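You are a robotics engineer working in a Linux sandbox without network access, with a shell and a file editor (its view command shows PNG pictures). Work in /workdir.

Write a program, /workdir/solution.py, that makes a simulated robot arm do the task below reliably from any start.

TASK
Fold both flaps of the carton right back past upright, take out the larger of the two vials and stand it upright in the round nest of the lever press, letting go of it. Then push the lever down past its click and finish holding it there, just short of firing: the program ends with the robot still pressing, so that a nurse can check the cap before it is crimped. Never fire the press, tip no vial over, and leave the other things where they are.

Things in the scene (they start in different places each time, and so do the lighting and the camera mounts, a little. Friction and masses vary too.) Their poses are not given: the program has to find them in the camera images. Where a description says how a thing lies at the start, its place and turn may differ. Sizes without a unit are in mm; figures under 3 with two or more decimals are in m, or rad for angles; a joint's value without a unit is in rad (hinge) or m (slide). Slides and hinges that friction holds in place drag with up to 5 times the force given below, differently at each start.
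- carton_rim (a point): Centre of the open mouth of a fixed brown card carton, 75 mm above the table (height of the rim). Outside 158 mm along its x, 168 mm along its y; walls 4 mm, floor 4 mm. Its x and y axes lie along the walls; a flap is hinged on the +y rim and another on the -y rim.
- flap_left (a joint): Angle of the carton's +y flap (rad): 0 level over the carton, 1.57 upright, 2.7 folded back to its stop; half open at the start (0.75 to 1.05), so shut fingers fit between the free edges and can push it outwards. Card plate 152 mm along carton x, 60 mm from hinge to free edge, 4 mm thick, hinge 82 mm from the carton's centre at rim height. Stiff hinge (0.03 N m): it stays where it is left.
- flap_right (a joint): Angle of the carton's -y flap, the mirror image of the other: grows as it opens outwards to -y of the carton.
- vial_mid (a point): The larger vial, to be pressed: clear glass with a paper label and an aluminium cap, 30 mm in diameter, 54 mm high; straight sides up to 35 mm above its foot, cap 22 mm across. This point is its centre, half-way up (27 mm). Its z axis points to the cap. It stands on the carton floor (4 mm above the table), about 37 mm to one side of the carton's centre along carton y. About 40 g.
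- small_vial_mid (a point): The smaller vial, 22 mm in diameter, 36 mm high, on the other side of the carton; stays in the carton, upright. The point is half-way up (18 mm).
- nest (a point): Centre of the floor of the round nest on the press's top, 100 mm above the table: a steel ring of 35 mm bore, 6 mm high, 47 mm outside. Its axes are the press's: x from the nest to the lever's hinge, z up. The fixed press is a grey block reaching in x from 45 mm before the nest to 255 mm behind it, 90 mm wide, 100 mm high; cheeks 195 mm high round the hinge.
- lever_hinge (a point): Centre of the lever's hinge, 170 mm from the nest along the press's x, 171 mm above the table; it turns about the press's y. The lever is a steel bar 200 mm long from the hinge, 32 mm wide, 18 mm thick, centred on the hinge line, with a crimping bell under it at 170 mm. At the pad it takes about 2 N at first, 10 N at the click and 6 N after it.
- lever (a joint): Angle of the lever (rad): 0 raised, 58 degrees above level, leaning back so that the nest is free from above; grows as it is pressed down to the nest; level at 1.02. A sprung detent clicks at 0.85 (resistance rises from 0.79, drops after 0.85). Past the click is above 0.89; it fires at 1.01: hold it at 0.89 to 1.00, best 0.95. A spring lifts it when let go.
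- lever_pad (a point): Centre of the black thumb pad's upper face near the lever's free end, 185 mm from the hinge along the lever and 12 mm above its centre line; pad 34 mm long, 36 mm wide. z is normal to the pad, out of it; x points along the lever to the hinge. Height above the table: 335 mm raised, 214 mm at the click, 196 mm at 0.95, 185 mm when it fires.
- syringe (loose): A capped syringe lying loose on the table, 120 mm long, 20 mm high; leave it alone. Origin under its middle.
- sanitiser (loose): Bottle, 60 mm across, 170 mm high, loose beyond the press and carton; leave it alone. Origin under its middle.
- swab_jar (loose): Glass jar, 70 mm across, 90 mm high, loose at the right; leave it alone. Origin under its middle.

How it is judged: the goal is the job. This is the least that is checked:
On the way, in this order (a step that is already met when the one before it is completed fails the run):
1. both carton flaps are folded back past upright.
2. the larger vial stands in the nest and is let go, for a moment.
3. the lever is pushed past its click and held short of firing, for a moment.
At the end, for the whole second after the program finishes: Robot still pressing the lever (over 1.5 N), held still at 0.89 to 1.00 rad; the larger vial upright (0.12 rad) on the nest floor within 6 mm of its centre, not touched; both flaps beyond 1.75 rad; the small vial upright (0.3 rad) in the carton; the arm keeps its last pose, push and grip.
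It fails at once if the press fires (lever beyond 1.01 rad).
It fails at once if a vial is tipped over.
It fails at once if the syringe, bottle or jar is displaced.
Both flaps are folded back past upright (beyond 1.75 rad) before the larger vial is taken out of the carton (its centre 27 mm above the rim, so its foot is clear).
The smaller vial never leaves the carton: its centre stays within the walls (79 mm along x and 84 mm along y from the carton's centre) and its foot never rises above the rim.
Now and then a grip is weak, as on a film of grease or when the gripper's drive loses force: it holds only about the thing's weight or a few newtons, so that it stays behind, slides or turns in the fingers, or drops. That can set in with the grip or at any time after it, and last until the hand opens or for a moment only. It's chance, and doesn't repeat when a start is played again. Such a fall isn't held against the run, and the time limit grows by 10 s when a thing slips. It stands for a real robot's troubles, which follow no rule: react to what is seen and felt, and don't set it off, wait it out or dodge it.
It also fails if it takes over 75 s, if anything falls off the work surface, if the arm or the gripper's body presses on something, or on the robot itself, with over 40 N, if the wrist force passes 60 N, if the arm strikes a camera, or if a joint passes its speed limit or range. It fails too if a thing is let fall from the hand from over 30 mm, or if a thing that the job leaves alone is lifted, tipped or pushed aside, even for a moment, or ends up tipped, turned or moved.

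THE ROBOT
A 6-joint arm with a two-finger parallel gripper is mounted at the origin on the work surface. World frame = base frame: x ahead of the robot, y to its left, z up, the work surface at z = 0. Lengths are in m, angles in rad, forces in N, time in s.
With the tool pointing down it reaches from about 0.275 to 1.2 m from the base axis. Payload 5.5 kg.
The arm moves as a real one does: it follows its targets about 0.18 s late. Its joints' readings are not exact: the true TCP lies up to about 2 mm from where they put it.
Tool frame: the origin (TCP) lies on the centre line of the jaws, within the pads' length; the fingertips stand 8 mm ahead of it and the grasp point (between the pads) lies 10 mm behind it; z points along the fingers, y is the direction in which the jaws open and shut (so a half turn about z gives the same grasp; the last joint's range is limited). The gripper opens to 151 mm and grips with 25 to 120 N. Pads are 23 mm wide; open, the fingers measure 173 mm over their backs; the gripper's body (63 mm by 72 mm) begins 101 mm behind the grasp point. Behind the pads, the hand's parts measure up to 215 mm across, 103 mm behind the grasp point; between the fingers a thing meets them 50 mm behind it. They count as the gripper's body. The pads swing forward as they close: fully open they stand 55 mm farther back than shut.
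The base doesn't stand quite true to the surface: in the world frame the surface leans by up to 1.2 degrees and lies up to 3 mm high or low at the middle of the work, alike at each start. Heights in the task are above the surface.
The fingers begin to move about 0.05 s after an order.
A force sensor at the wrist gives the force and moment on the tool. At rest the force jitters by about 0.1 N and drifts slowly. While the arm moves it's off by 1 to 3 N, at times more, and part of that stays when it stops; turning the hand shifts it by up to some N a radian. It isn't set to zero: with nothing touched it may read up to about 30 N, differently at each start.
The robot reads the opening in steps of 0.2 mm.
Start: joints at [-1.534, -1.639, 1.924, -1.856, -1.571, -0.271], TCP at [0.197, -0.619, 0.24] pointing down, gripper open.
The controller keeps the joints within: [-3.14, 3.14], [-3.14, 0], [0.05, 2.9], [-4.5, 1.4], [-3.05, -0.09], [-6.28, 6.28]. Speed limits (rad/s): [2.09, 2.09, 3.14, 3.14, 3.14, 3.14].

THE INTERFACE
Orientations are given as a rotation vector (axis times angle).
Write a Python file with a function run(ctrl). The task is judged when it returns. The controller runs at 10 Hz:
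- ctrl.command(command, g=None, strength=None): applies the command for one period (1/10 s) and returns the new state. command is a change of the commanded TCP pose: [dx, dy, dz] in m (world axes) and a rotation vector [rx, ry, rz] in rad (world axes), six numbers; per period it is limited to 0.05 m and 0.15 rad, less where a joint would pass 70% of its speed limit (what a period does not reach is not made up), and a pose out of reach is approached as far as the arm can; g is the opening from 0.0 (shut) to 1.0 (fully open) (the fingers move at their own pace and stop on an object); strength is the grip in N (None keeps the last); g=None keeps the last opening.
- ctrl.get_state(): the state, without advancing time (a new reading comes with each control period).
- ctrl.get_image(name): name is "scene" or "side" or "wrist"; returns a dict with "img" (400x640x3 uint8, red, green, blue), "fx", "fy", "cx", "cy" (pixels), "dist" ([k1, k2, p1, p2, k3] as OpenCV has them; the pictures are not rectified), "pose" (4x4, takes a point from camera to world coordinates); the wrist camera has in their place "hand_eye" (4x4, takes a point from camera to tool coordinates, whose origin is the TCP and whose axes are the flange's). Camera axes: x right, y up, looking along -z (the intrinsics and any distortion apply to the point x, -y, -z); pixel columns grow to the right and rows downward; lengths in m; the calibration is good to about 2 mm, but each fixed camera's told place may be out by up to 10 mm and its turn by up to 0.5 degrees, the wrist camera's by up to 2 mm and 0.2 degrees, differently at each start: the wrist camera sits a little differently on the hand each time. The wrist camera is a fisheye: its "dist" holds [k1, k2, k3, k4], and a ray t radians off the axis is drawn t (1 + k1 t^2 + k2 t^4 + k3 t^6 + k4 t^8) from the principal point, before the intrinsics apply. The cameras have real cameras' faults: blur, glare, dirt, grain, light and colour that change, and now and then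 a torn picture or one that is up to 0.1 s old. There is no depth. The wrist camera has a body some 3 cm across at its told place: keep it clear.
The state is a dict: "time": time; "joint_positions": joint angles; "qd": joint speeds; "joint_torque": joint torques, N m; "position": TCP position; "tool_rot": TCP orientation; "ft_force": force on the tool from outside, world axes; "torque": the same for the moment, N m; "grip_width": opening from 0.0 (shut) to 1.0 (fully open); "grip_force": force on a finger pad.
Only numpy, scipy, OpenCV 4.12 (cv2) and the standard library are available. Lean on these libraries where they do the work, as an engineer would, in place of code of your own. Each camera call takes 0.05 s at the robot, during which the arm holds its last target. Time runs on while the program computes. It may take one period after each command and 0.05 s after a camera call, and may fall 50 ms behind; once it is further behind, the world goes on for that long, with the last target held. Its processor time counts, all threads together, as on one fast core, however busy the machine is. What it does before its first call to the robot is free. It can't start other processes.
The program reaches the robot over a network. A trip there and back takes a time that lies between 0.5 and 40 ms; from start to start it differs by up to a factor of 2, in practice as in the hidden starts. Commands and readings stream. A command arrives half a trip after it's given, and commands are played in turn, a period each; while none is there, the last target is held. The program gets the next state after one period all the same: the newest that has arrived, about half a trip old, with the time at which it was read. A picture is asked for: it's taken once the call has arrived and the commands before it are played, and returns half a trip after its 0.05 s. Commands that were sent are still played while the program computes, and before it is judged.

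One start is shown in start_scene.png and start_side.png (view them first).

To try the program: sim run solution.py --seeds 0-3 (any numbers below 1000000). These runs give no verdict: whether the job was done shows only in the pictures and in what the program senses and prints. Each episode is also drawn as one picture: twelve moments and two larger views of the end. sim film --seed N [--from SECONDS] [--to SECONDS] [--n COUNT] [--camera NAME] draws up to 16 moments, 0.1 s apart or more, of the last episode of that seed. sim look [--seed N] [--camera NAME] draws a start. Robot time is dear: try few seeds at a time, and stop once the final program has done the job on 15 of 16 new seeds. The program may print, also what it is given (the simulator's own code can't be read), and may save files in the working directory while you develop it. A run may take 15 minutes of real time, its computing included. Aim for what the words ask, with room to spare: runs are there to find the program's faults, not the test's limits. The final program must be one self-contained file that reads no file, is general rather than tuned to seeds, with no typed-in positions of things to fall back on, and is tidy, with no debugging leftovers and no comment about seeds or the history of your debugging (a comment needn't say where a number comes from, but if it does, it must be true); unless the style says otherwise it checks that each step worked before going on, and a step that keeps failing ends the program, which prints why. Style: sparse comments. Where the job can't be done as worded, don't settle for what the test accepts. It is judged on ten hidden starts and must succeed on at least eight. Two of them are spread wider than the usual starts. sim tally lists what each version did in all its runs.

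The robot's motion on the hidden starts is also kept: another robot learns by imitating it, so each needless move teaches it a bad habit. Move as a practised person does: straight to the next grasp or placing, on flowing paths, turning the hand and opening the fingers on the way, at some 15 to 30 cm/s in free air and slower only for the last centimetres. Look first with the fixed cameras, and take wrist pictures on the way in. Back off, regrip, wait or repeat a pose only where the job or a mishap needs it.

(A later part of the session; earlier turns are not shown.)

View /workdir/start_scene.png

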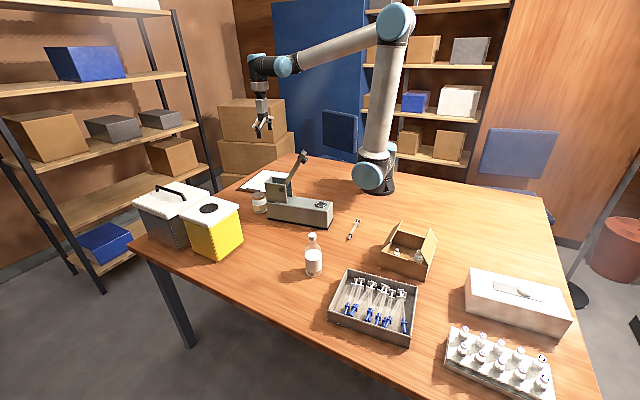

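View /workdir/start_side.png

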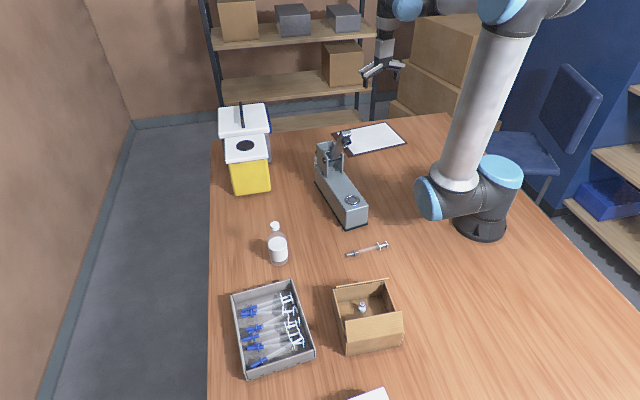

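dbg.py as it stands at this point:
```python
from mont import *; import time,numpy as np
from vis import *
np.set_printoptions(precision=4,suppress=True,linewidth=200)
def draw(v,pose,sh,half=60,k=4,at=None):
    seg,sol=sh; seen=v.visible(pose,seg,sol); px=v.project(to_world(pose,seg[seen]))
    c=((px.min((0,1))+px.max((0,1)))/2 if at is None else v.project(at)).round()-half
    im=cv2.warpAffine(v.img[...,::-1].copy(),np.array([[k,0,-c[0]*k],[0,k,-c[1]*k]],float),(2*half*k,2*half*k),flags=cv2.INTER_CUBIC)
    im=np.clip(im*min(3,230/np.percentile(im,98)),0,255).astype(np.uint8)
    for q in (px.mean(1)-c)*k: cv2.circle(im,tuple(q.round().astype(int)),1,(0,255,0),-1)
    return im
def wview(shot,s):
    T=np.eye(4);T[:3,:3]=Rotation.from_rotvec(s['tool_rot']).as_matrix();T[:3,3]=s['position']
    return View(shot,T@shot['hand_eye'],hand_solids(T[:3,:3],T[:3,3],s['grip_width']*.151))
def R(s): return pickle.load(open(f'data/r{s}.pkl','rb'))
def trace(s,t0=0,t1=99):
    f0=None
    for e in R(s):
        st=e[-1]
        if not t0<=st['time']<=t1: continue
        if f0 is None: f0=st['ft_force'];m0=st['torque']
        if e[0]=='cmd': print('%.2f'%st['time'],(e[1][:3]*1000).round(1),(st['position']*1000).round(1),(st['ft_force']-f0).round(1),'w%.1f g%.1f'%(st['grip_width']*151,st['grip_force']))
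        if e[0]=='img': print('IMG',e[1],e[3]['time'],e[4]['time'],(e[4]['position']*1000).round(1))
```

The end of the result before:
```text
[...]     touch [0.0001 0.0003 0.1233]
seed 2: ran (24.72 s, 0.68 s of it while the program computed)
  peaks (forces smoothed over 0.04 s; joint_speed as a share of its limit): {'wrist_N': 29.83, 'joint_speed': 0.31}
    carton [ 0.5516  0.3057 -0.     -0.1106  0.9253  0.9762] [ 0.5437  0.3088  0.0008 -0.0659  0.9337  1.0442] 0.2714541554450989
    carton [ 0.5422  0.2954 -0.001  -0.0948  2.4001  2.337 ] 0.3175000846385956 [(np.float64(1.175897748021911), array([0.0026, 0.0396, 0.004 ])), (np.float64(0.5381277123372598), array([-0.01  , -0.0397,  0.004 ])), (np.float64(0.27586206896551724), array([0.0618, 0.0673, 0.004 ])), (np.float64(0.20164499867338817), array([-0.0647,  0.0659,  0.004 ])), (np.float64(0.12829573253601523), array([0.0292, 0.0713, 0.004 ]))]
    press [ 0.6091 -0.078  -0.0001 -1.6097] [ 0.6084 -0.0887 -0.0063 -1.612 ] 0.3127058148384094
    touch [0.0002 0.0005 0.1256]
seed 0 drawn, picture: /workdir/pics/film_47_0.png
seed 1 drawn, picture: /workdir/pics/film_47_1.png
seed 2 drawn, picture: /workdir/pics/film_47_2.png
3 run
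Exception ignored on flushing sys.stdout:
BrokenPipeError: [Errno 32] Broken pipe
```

```bash
cd /workdir; python3 - <<'E'
from dbg import *
trace(0,3.5)
up=lambda i:cv2.resize(i[140:270,275:405,::-1],None,fx=3,fy=3,interpolation=cv2.INTER_CUBIC)
ims=[]
for s in range(3):
    I=[e[2]['img'] for e in R(s) if e[0]=='img']
    ims+=[cv2.resize(I[3][0:260,210:470,::-1],(390,390))]+[up(i) for i in I[4:8]]
ims+=[up(I[8]),cv2.resize(I[9][130:260,230:360,::-1],None,fx=3,fy=3),cv2.resize(I[10][120:250,250:380,::-1],None,fx=3,fy=3)]
cv2.imwrite('a.png',grid(ims,5))
E
```

View /workdir/a.png

View /workdir/pics/film_47_0.png

```text
3.51 [10.  21.2 -8.8] [ 433.3 -118.4  403.6] [0. 0. 0.] w-0.0 g0.0
3.61 [  9.6  20.3 -11.4] [443.4 -96.9 396.9] [-0.9 -0.1 -0.7] w0.0 g0.0
3.71 [  9.1  19.3 -13.9] [453.2 -76.1 387.7] [-0.7 -1.7  1. ] w0.0 g0.0
3.81 [  8.5  18.1 -16.1] [462.6 -56.  375.8] [-0.1 -1.3  0.3] w0.0 g0.0
3.91 [  8.1  17.3 -17.4] [471.6 -37.1 361.7] [ 0.3 -1.   0.2] w0.0 g0.0
4.01 [  8.1  17.2 -17.5] [480.  -18.9 345.7] [-0.5 -0.7  0.4] w0.0 g0.0
4.11 [  8.1  17.2 -17.5] [488.3  -1.4 328.7] [ 0.2 -2.   1. ] w0.0 g0.0
4.21 [  8.1  17.2 -17.5] [496.4  16.  311.4] [ 0.6 -2.3  0.9] w0.0 g0.0
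4.31 [  8.1  17.2 -17.5] [504.6  33.3 294. ] [-0.2 -2.  -0.1] w-0.0 g0.0
4.41 [  8.1  17.2 -17.5] [512.7  50.6 276.5] [-0.9 -1.2  0.7] w0.0 g0.0
4.51 [  6.8  14.6 -14.8] [520.7  67.7 259.3] [ 0.5 -2.2 -0.3] w-0.0 g0.0
4.61 [  4.6   9.9 -10. ] [527.9  83.5 243.1] [ 0.6 -1.6 -0.1] w0.0 g0.0
IMG wrist 4.6083 4.675 [531.8  92.5 234. ]
4.78 [  5.1  13.2 -12.1] [535.8 101.8 224.7] [-0.4 -3.7  0.8] w0.0 g0.0
4.88 [  5.4  14.  -12.8] [540.  111.4 215.8] [ 0.1 -3.7  0.8] w0.0 g0.0
4.97 [  5.4  14.  -12.8] [544.9 123.5 204.7] [ 0.3 -3.5  0.5] w0.0 g0.0
5.08 [  5.   13.1 -13.9] [550.  136.7 192.5] [ 0.3 -3.5 -0.3] w-0.0 g0.0
5.17 [  4.   11.1 -15.8] [555.1 150.  179.3] [ 0.  -4.   0.2] w-0.0 g0.0
5.28 [  2.6   7.8 -17.6] [559.7 162.2 164.7] [ 0.5 -3.   0.6] w0.0 g0.0
5.38 [  1.1   4.2 -15.9] [563.2 172.2 148.6] [ 0.5 -1.8  0.5] w-0.0 g0.0
5.47 [ 1.3  5.2 -9. ] [565.2 179.3 132.5] [ 0.3 -2.6 -0.1] w0.0 g0.0
5.58 [ 2.2  8.6 -0.8] [566.6 185.1 119.9] [ 0.  -3.  -0.6] w0.0 g0.0
5.67 [2.3 9.  3.8] [568.2 192.1 113.4] [ 0.8 -3.1 -0.3] w-0.0 g0.0
5.78 [2.3 9.  3.4] [570.8 199.3 113.1] [  1.6 -14.1   7.8] w0.0 g4.7
5.88 [2.3 9.2 2.9] [573.4 208.4 115.2] [ 0.4 -9.4  6.3] w0.0 g2.8
5.97 [2.4 9.4 2.1] [575.6 217.6 117.6] [ 1.4 -7.3  4.4] w0.0 g1.9
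6.08 [2.4 9.5 0.4] [577.9 226.8 119.8] [ 1.9 -5.5  0.1] w0.0 g1.3
6.17 [ 2.4  9.4 -2. ] [580.  236.2 120.9] [ 1.  -7.5 -1.5] w0.0 g1.9
6.28 [ 2.3  8.8 -3.8] [582.2 245.4 120.4] [-0.4 -7.6 -1.6] w0.0 g1.9
6.38 [ 1.6  6.1 -4.6] [584.6 254.4 118.2] [ 0.1 -7.5 -0.9] w0.0 g1.9
6.47 [-0.6 -2.4 -2.8] [586.3 261.7 114.7] [-0.4 -6.5  0.3] w0.0 g1.8
6.58 [ -2.8 -11.   -1. ] [587.1 264.1 111.5] [ 0.5 -2.4  4.1] w0.0 g1.7
6.67 [ -4.6 -17.9  -0.6] [585.9 259.7 109.5] [ 0.7 -1.2  0.5] w0.0 g0.0
6.78 [ -4.9 -19.1  -0.7] [582.8 247.8 108.1] [ 0.3 -2.1  0.2] w0.0 g0.0
6.88 [ -4.9 -19.1  -0.7] [578.8 231.6 107.3] [ 0.8 -2.5  1.2] w0.0 g0.0
6.97 [ -4.9 -19.1  -0.7] [574.3 213.5 106.6] [ 0.5 -2.4  0.9] w0.0 g0.0
7.08 [ -4.5 -17.7   0.6] [569.5 194.7 105.9] [ 0.4 -2.7  0.9] w0.0 g0.0
7.17 [ -3.1 -12.3   3.5] [564.8 176.7 106. ] [-0.2 -2.7  0.3] w0.0 g0.0
7.28 [-2.3 -9.   3.9] [560.9 161.5 107.6] [ 0.2 -3.6 -0.4] w0.0 g0.0
7.38 [-2.3 -9.   3.4] [557.7 149.6 110.6] [ 0.8 -2.8  0.3] w0.0 g0.0
7.47 [-2.3 -9.2  2.9] [555.1 139.5 113.9] [ 0.3 -2.4  0.4] w0.0 g0.0
7.58 [-2.4 -9.4  2.1] [552.7 130.  117. ] [ 0.7 -2.3 -0.1] w0.0 g0.0
7.67 [-2.4 -9.6  0.4] [550.6 121.1 119.9] [-0.5  2.5  5.5] w0.0 g2.5
7.78 [-2.4 -9.4 -2. ] [548.2 111.6 121.3] [0.4 1.3 4.2] w0.0 g1.7
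7.88 [-2.3 -8.8 -3.8] [545.8 102.1 120.9] [0.9 0.7 3.8] w0.0 g1.4
7.97 [-2.  -7.7 -5.3] [543.5  93.1 118.6] [-0.   0.5  5. ] w0.0 g1.9
8.07 [-0.8 -3.1 -2.3] [541.4  84.8 114.8] [ 0.2 -0.   5.3] w0.0 g2.0
8.18 [0. 0. 0.] [539.8  79.1 111.5] [-0.6 -1.   5.3] w0.0 g2.1
8.28 [0. 0. 0.] [539.   76.5 109.7] [ 0.5 -0.2  3.5] w0.0 g2.0
8.38 [0. 0. 0.] [538.7  75.5 109. ] [0.8 0.3 2.7] w0.0 g2.0
IMG wrist 8.375 8.4417 [538.6  75.3 108.9]
8.54 [1.6 4.4 0. ] [538.7  75.3 108.8] [ 2.2 -2.   2.2] w5.0 g1.0
8.64 [ 4.1 11.3  0.1] [539.4  77.4 108.6] [-0.3 -4.4  0.3] w21.1 g0.0
8.74 [ 6.  16.4 -0.4] [541.9  84.3 108.5] [ 0.5 -3.9  0.7] w37.0 g0.0
8.84 [ 4.1 11.3 -5.3] [546.4  95.8 108.3] [-0.  -2.7  0.7] w53.1 g0.0
8.94 [  2.4   6.5 -11.3] [550.9 108.  105.5] [-0.2 -2.7  1.2] w55.9 g0.0
9.04 [  0.6   1.7 -14.8] [554.4 117.3  98.3] [ 0.3 -2.2  1.8] w55.9 g0.0
9.14 [  0.    0.  -14.4] [556.3 122.7  86.9] [ 0.9 -2.1  1.4] w55.9 g0.0
9.24 [  0.    0.  -13.2] [557.1 125.1  73.5] [ 0.4 -2.2  0.2] w55.9 g0.0
9.34 [ 0.   0.  -8.1] [557.2 126.   60.1] [ 0.9 -2.4 -0.1] w55.9 g0.0
9.44 [ 0.   0.  -7.7] [557.2 126.3  49.1] [-0.  -2.3  0.9] w55.9 g0.0
9.54 [ 0.   0.  -7.7] [557.2 126.4  40.1] [ 0.5 -2.7 -0.3] w55.9 g0.0
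9.64 [ 0.   0.  -3.7] [557.3 126.4  32.2] [ 1.1 -3.5  0.4] w55.9 g0.0
9.74 [0. 0. 0.] [557.1 126.4  26.3] [ 0.1 -2.7 -0.1] w55.9 g0.0
9.84 [0. 0. 0.] [557.1 126.4  23.4] [ 0.5 -2.8  0.6] w55.9 g0.0
9.94 [0. 0. 0.] [557.2 126.4  22.4] [ 0.4 -2.6  0.4] w50.9 g0.0
10.04 [0. 0. 0.] [557.2 126.4  22. ] [ 0.1 -2.8  0.7] w35.0 g0.0
10.14 [0. 0. 0.] [557.6 126.4  22.3] [-1.4 -2.4  7.6] w28.3 g29.7
10.24 [0. 0. 0.] [557.6 126.4  22.3] [-1.6 -2.6  8.5] w28.3 g29.8
10.34 [0. 0. 0.] [557.6 126.4  22.2] [-1.8 -2.6  8.5] w28.3 g29.8
10.44 [0. 0. 0.] [557.6 126.4  22.3] [-1.8 -2.4  8.8] w28.3 g29.8
10.54 [0.  0.  5.1] [557.4 126.4  22.4] [ 0.8 -2.8  0.1] w28.1 g30.1
10.64 [ 0.   0.  12.8] [557.  126.4  24.7] [ 0.5 -3.5 -1.2] w28.1 g30.1
10.74 [ 0.   0.  19.3] [556.9 126.5  32.5] [ 0.6 -3.2 -1.2] w28.1 g30.1
10.84 [ 0.   0.  19.9] [557.1 126.4  46.3] [ 0.2 -3.2 -1.5] w28.1 g30.1
10.94 [ 0.   0.  19.9] [557.4 126.4  63.8] [ 0.8 -3.2 -0.7] w28.1 g30.1
11.04 [ 0.   0.  19.9] [557.6 126.4  83. ] [ 0.7 -3.2  0.1] w28.1 g30.1
11.14 [-0.1 -0.2 19.9] [557.7 126.4 102.6] [-0.7 -2.8  0.1] w28.1 g30.1
11.24 [-1.4 -3.5 20.4] [557.6 126.1 122.5] [ 0.3 -1.9 -0.4] w28.1 g30.1
11.34 [-3.5 -8.9 16.7] [556.9 124.1 142.5] [ 0.3 -1.6 -0.1] w28.1 g30.1
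11.44 [ -5.6 -14.1  11. ] [554.7 118.6 161. ] [ 0.7 -2.6 -0.5] w28.1 g30.1
11.54 [ -8.3 -21.    5.4] [550.7 108.2 175.7] [ 1.  -2.2 -0.1] w28.1 g30.1
11.64 [ -9.9 -25.1   0.6] [544.4  92.1 185.4] [ 0.9 -2.4  2.5] w28.1 g30.0
11.74 [-10.  -25.1   0.3] [536.2  71.1 190.3] [ 1.3 -4.   0.6] w28.1 g30.0
11.84 [-10.  -25.1   0.3] [526.8  47.4 192.2] [ 0.3 -3.5  0.4] w28.1 g30.0
11.94 [-10.  -25.1   0.3] [517.1  22.7 193.2] [ 1.9 -3.2 -0.2] w28.1 g30.0
12.04 [-10.  -25.1   0.3] [507.2  -2.2 193.7] [ 0.6 -3.3 -0.5] w28.1 g30.0
12.14 [ -9.5 -24.1   0.3] [497.3 -27.2 194. ] [ 1.7 -3.5 -0.6] w28.1 g30.0
12.24 [ -7.1 -17.8   0.2] [487.6 -51.4 194.4] [ 1.1 -3.2 -0.3] w28.1 g30.0
12.34 [-3.9 -9.9  0.1] [479.2 -72.2 194.6] [ 1.  -3.9  0.2] w28.1 g30.0
12.44 [-1.8 -4.6  0.1] [472.9 -87.3 194.8] [ 0.2 -3.8  0.4] w28.1 g30.0
12.54 [0. 0. 0.] [469.1 -96.5 194.9] [ 1.1 -3.8  0.2] w28.1 g30.0
12.64 [0. 0. 0.] [ 467.2 -100.7  194.9] [ 1.1 -3.6  0.2] w28.1 g30.0
12.74 [0. 0. 0.] [ 466.6 -102.3  194.9] [ 1.5 -3.5  0.2] w28.1 g30.0
IMG wrist 12.7417 12.8083 [ 466.4 -102.7  194.9]
12.91 [-0.2 -1.6 -3.8] [ 466.3 -103.1  194.8] [ 1.6 -3.2  0.3] w28.1 g30.0
13.01 [-0.5 -3.7 -9. ] [ 466.2 -104.   192.8] [ 1.9 -3.5  1. ] w28.1 g30.0
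13.11 [-0.5 -4.1 -9.9] [ 466.  -106.4  187.4] [ 1.6 -2.7  0.4] w28.1 g30.0
13.21 [-0.4 -3.4 -9.6] [ 465.6 -109.6  179.4] [ 1.7 -3.7  0.3] w28.1 g30.0
13.31 [-0.3 -2.3 -8.9] [ 465.  -113.   170.2] [ 1.6 -3.6 -0.2] w28.1 g30.0
13.41 [-0.2 -1.2 -8.1] [ 464.6 -115.9  161.1] [ 1.6 -3.4 -0.2] w28.1 g30.0
13.51 [-0.  -0.2 -7.3] [ 464.4 -117.8  152.6] [ 1.3 -3.1 -0.1] w28.1 g30.0
13.61 [-0.   0.  -7.1] [ 464.2 -118.8  144.6] [ 1.5 -3.4 -0.3] w28.1 g30.0
13.71 [ 0.   0.  -4.1] [ 464.1 -119.2  137.4] [ 1.2 -3.5 -0.4] w28.1 g30.0
13.81 [0. 0. 0.] [ 464.  -119.3  131.7] [ 1.  -3.6 -0.3] w28.1 g30.0
13.91 [0. 0. 0.] [ 464.  -119.3  128.9] [ 1.2 -3.3  0.1] w28.1 g30.0
IMG wrist 13.9083 13.9667 [ 464.  -119.4  128.1]
14.07 [ 0.  0. -1.] [ 464.  -119.4  127.5] [ 1.3 -3.   0.3] w28.1 g30.0
14.17 [ 0.  0. -1.] [ 464.1 -119.4  126.9] [ 1.3 -3.   0.4] w28.1 g30.0
14.27 [ 0.  0. -1.] [ 464.1 -119.5  126.1] [ 1.  -3.6  0.2] w28.1 g30.0
14.37 [ 0.  0. -1.] [ 464.1 -119.5  125.1] [ 1.2 -3.3  0.2] w28.1 g30.0
14.47 [-0.  0. -1.] [ 464.  -119.5  124.1] [ 1.5 -3.5  0.3] w28.1 g30.0
14.57 [ 0.  0. -1.] [ 464.1 -119.5  123.2] [ 0.6 -2.7  5.7] w28.1 g30.7
14.67 [-0.  -0.   1.8] [ 464.6 -119.8  123. ] [ 0.  -2.4 12.3] w28.1 g31.4
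IMG wrist 14.6667 14.725 [ 464.6 -119.8  123.1]
14.82 [0. 0. 0.] [ 464.3 -119.7  123.1] [ 1.2 -3.2  0.4] w33.3 g0.0
14.93 [0. 0. 0.] [ 464.1 -119.5  123. ] [ 1.7 -3.5  0.4] w49.2 g0.0
15.03 [0. 0. 0.] [ 464.1 -119.5  123.1] [ 1.4 -3.6  0.5] w55.9 g0.0
15.12 [0. 0. 0.] [ 464.1 -119.5  123.2] [ 1.4 -3.4  0.5] w55.9 g0.0
15.22 [0. 0. 5.] [ 464.  -119.4  123.4] [ 1.4 -3.3  0.2] w55.9 g0.0
15.32 [ 0.   0.  12.9] [ 463.9 -119.4  126. ] [ 1.1 -3.3 -1.1] w55.9 g0.0
15.43 [ 0.   0.  19.3] [ 463.9 -119.3  133.8] [ 2.1 -3.3 -0.6] w55.9 g0.0
15.53 [ 0.   0.  18.9] [ 464.1 -119.5  147.7] [ 1.2 -3.6 -0.6] w55.9 g0.0
15.62 [ 0.   0.  11.9] [ 464.4 -119.7  164.6] [ 2.7 -3.2  0.9] w55.9 g0.0
15.72 [0.  0.  4.1] [ 464.5 -119.8  179.4] [ 2.2 -3.4  1.7] w55.9 g0.0
15.82 [0. 0. 0.] [ 464.5 -119.7  188.9] [ 1.5 -3.3  1.3] w55.9 g0.0
15.93 [0. 0. 0.] [ 464.3 -119.6  193.1] [ 1.6 -3.   0.3] w55.9 g0.0
16.02 [0. 0. 0.] [ 464.2 -119.5  194.6] [ 1.6 -3.5  0.6] w55.9 g0.0
IMG wrist 16.025 16.0917 [ 464.2 -119.5  195. ]
16.19 [0.  0.  4.9] [ 464.  -119.4  195.4] [ 1.8 -3.3 -0.4] w50.9 g0.0
16.29 [ 0.   0.  12.8] [ 464.  -119.4  198.1] [ 1.5 -3.7 -0.8] w35.0 g0.0
16.39 [ 0.   0.  20.4] [ 463.9 -119.4  205.9] [ 0.8 -4.1 -1. ] w18.9 g0.0
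16.49 [-0.  0. 27.] [ 464.  -119.4  220.5] [ 1.4 -3.2 -1.1] w3.0 g0.0
16.59 [ 0.   0.  27.7] [ 464.3 -119.6  241.7] [ 0.8 -3.6 -0.9] w0.0 g0.0
16.69 [ 0.   0.  27.7] [ 464.6 -119.8  266.9] [ 0.3 -2.6  0. ] w0.0 g0.0
16.79 [ 0.  -0.  26.4] [ 464.8 -119.9  293.7] [ 1.5 -3.3  0.1] w0.0 g0.0
16.89 [ 0.6 -3.7 19. ] [ 464.8 -120.2  320.3] [ 2.6 -3.4  1.3] w0.0 g0.0
16.99 [ 1.4 -9.2 11.9] [ 465.1 -122.2  343.3] [ 1.6 -3.   1.7] w0.0 g0.0
17.09 [  2.3 -15.6   6.4] [ 465.8 -127.8  360.3] [ 1.6 -2.6  2.2] w-0.0 g0.0
17.19 [  2.9 -19.8   0.9] [ 467.4 -138.6  371.5] [ 1.5 -2.6  1.5] w-0.0 g0.0
17.29 [  2.9 -19.5  -0. ] [ 469.7 -154.1  377.2] [ 0.9 -2.9  1. ] w-0.0 g0.0
17.39 [  2.9 -19.5   0. ] [ 472.4 -172.2  379.3] [ 1.6 -3.2  0.4] w0.0 g0.0
17.49 [  2.6 -17.7  -0.8] [ 475.2 -191.1  380.1] [ 1.8 -3.1 -0.2] w0.0 g0.0
17.59 [ 1.4 -9.4 -4.3] [ 477.9 -209.3  379.7] [ 1.4 -3.5  0.4] w0.0 g0.0
17.69 [ 0.1 -0.9 -7.5] [ 479.8 -223.1  377.3] [ 1.1 -4.3  1. ] w0.0 g0.0
17.79 [-0.7  4.8 -8.9] [ 480.8 -230.2  372.3] [ 1.5 -4.8  1.2] w-0.0 g0.0
17.89 [-0.8  5.3 -8.3] [ 480.8 -230.8  365. ] [ 2.  -3.1  0.5] w0.0 g0.0
17.99 [-1.   6.8 -7. ] [ 480.3 -227.7  357. ] [ 1.2 -3.3  0.5] w0.0 g0.0
18.09 [-1.2  8.3 -5.1] [ 479.5 -222.5  349.5] [ 1.  -4.   0.6] w-0.0 g0.0
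18.19 [-1.2  8.4 -5.1] [ 478.5 -215.5  343.2] [ 0.8 -4.6  0. ] w0.0 g0.0
18.29 [-1.2  8.2 -5.4] [ 477.3 -207.7  337.6] [ 2.6 -8.2  2.7] w0.0 g1.0
18.39 [-1.2  7.9 -5.9] [ 476.3 -199.8  332.5] [ 1.8 -3.9  4.8] w0.0 g1.3
18.49 [-1.1  7.5 -6.3] [ 475.2 -191.8  326.9] [ 1.9 -3.8  4.6] w0.0 g1.4
18.59 [-1.1  7.2 -6.7] [ 474.  -184.1  321. ] [ 1.5 -3.3  5.4] w0.0 g1.5
18.69 [-1.   6.8 -7. ] [ 472.9 -176.6  314.6] [ 2.  -3.3  5.2] w0.0 g1.7
18.79 [-1.   6.5 -7.4] [ 471.9 -169.5  308. ] [ 2.7 -3.1  6.2] w0.0 g1.8
18.89 [-0.9  6.1 -7.7] [ 471.  -162.7  300.9] [ 3.  -2.8  6.2] w0.0 g2.0
18.99 [-0.8  5.7 -8. ] [ 470.1 -156.3  293.5] [ 2.6 -3.   6.1] w0.0 g2.1
19.09 [-0.8  5.2 -8.3] [ 469.2 -150.3  285.7] [ 2.6 -2.5  6.2] w0.0 g2.3
19.19 [-0.7  4.8 -8.6] [ 468.4 -144.8  277.6] [ 2.3 -1.4  7.3] w0.0 g2.4
19.29 [-0.6  4.3 -8.9] [ 467.7 -139.6  269.3] [ 2.8 -0.9  7.1] w0.0 g2.6
19.39 [-0.5  3.3 -7.6] [ 467.  -134.9  260.7] [ 3.5 -0.1  7.3] w0.0 g2.7
19.49 [-0.3  2.  -5.1] [ 466.5 -130.9  252.7] [ 4.6 -0.3  7.3] w0.0 g2.8
19.59 [-0.2  1.2 -3.4] [ 466. -128.  246.] [5.2 0.1 6.7] w0.0 g2.8
19.69 [-0.1  0.8 -2.4] [ 465.7 -126.   241.2] [ 5.4 -0.9  6.7] w0.0 g2.8
19.79 [-0.1  0.8 -2.3] [ 465.6 -124.7  237.7] [ 5.3 -0.7  6.9] w0.0 g2.9
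19.89 [-0.1  0.8 -2.3] [ 465.5 -123.8  234.9] [ 5.3 -1.2  7. ] w0.0 g2.9
19.99 [-0.1  0.7 -2.4] [ 465.4 -122.9  232.4] [ 6.  -0.9  7.3] w0.0 g2.9
20.09 [-0.1  0.7 -2.4] [ 465.2 -122.1  230. ] [ 6.1 -1.   7. ] w0.0 g3.0
20.19 [-0.1  0.7 -2.4] [ 465.3 -121.5  227.9] [ 3.8  0.6 15.4] w0.0 g6.7
20.29 [-0.1  0.6 -2.4] [ 465.2 -120.8  225.7] [ 3.7  0.3 13.2] w0.0 g5.8
20.39 [-0.1  0.6 -2.4] [ 465.1 -120.1  223.3] [ 4.6  0.2 11.7] w0.0 g5.0
20.49 [-0.1  0.6 -2.4] [ 465.  -119.5  220.8] [4.9 0.  9.6] w0.0 g4.3
20.59 [-0.1  0.5 -2.4] [ 464.8 -118.9  218.2] [ 6.3 -0.3  8.3] w0.0 g3.7
20.69 [-0.1  0.5 -2.4] [ 464.7 -118.3  215.7] [ 6.7 -0.5  7. ] w0.0 g3.0
20.79 [-0.1  0.5 -2.4] [ 464.6 -117.8  213.2] [ 5.5 -1.9  5.6] w0.0 g2.4
20.89 [-0.1  0.4 -2.4] [ 464.4 -117.4  210.7] [ 4.7 -3.2  4. ] w0.0 g1.7
20.99 [-0.1  0.4 -2.4] [ 464.4 -117.   208.4] [ 4.  -3.1  7.2] w0.0 g3.2
21.09 [-0.1  0.4 -2. ] [ 464.3 -116.6  206. ] [ 4.7 -3.3  7. ] w0.0 g3.3
21.19 [0. 0. 0.] [ 464.3 -116.2  203.9] [ 4.9 -3.7  7.1] w0.0 g3.2
21.29 [0. 0. 0.] [ 464.2 -116.1  202.7] [ 4.9 -3.6  6.8] w0.0 g3.2
21.39 [0. 0. 0.] [ 464.2 -116.   202.3] [ 4.5 -3.8  7.2] w0.0 g3.2
21.49 [0. 0. 0.] [ 464.2 -116.   202.1] [ 4.4 -3.6  7.1] w0.0 g3.2
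21.59 [0. 0. 0.] [ 464.2 -116.   202.1] [ 4.6 -3.8  7. ] w0.0 g3.2
IMG wrist 21.5917 21.6583 [ 464.3 -115.9  202.1]
IMG scene 21.6583 21.7167 [ 464.2 -116.   202. ]
IMG side 21.7167 21.775 [ 464.2 -116.   202.1]
```

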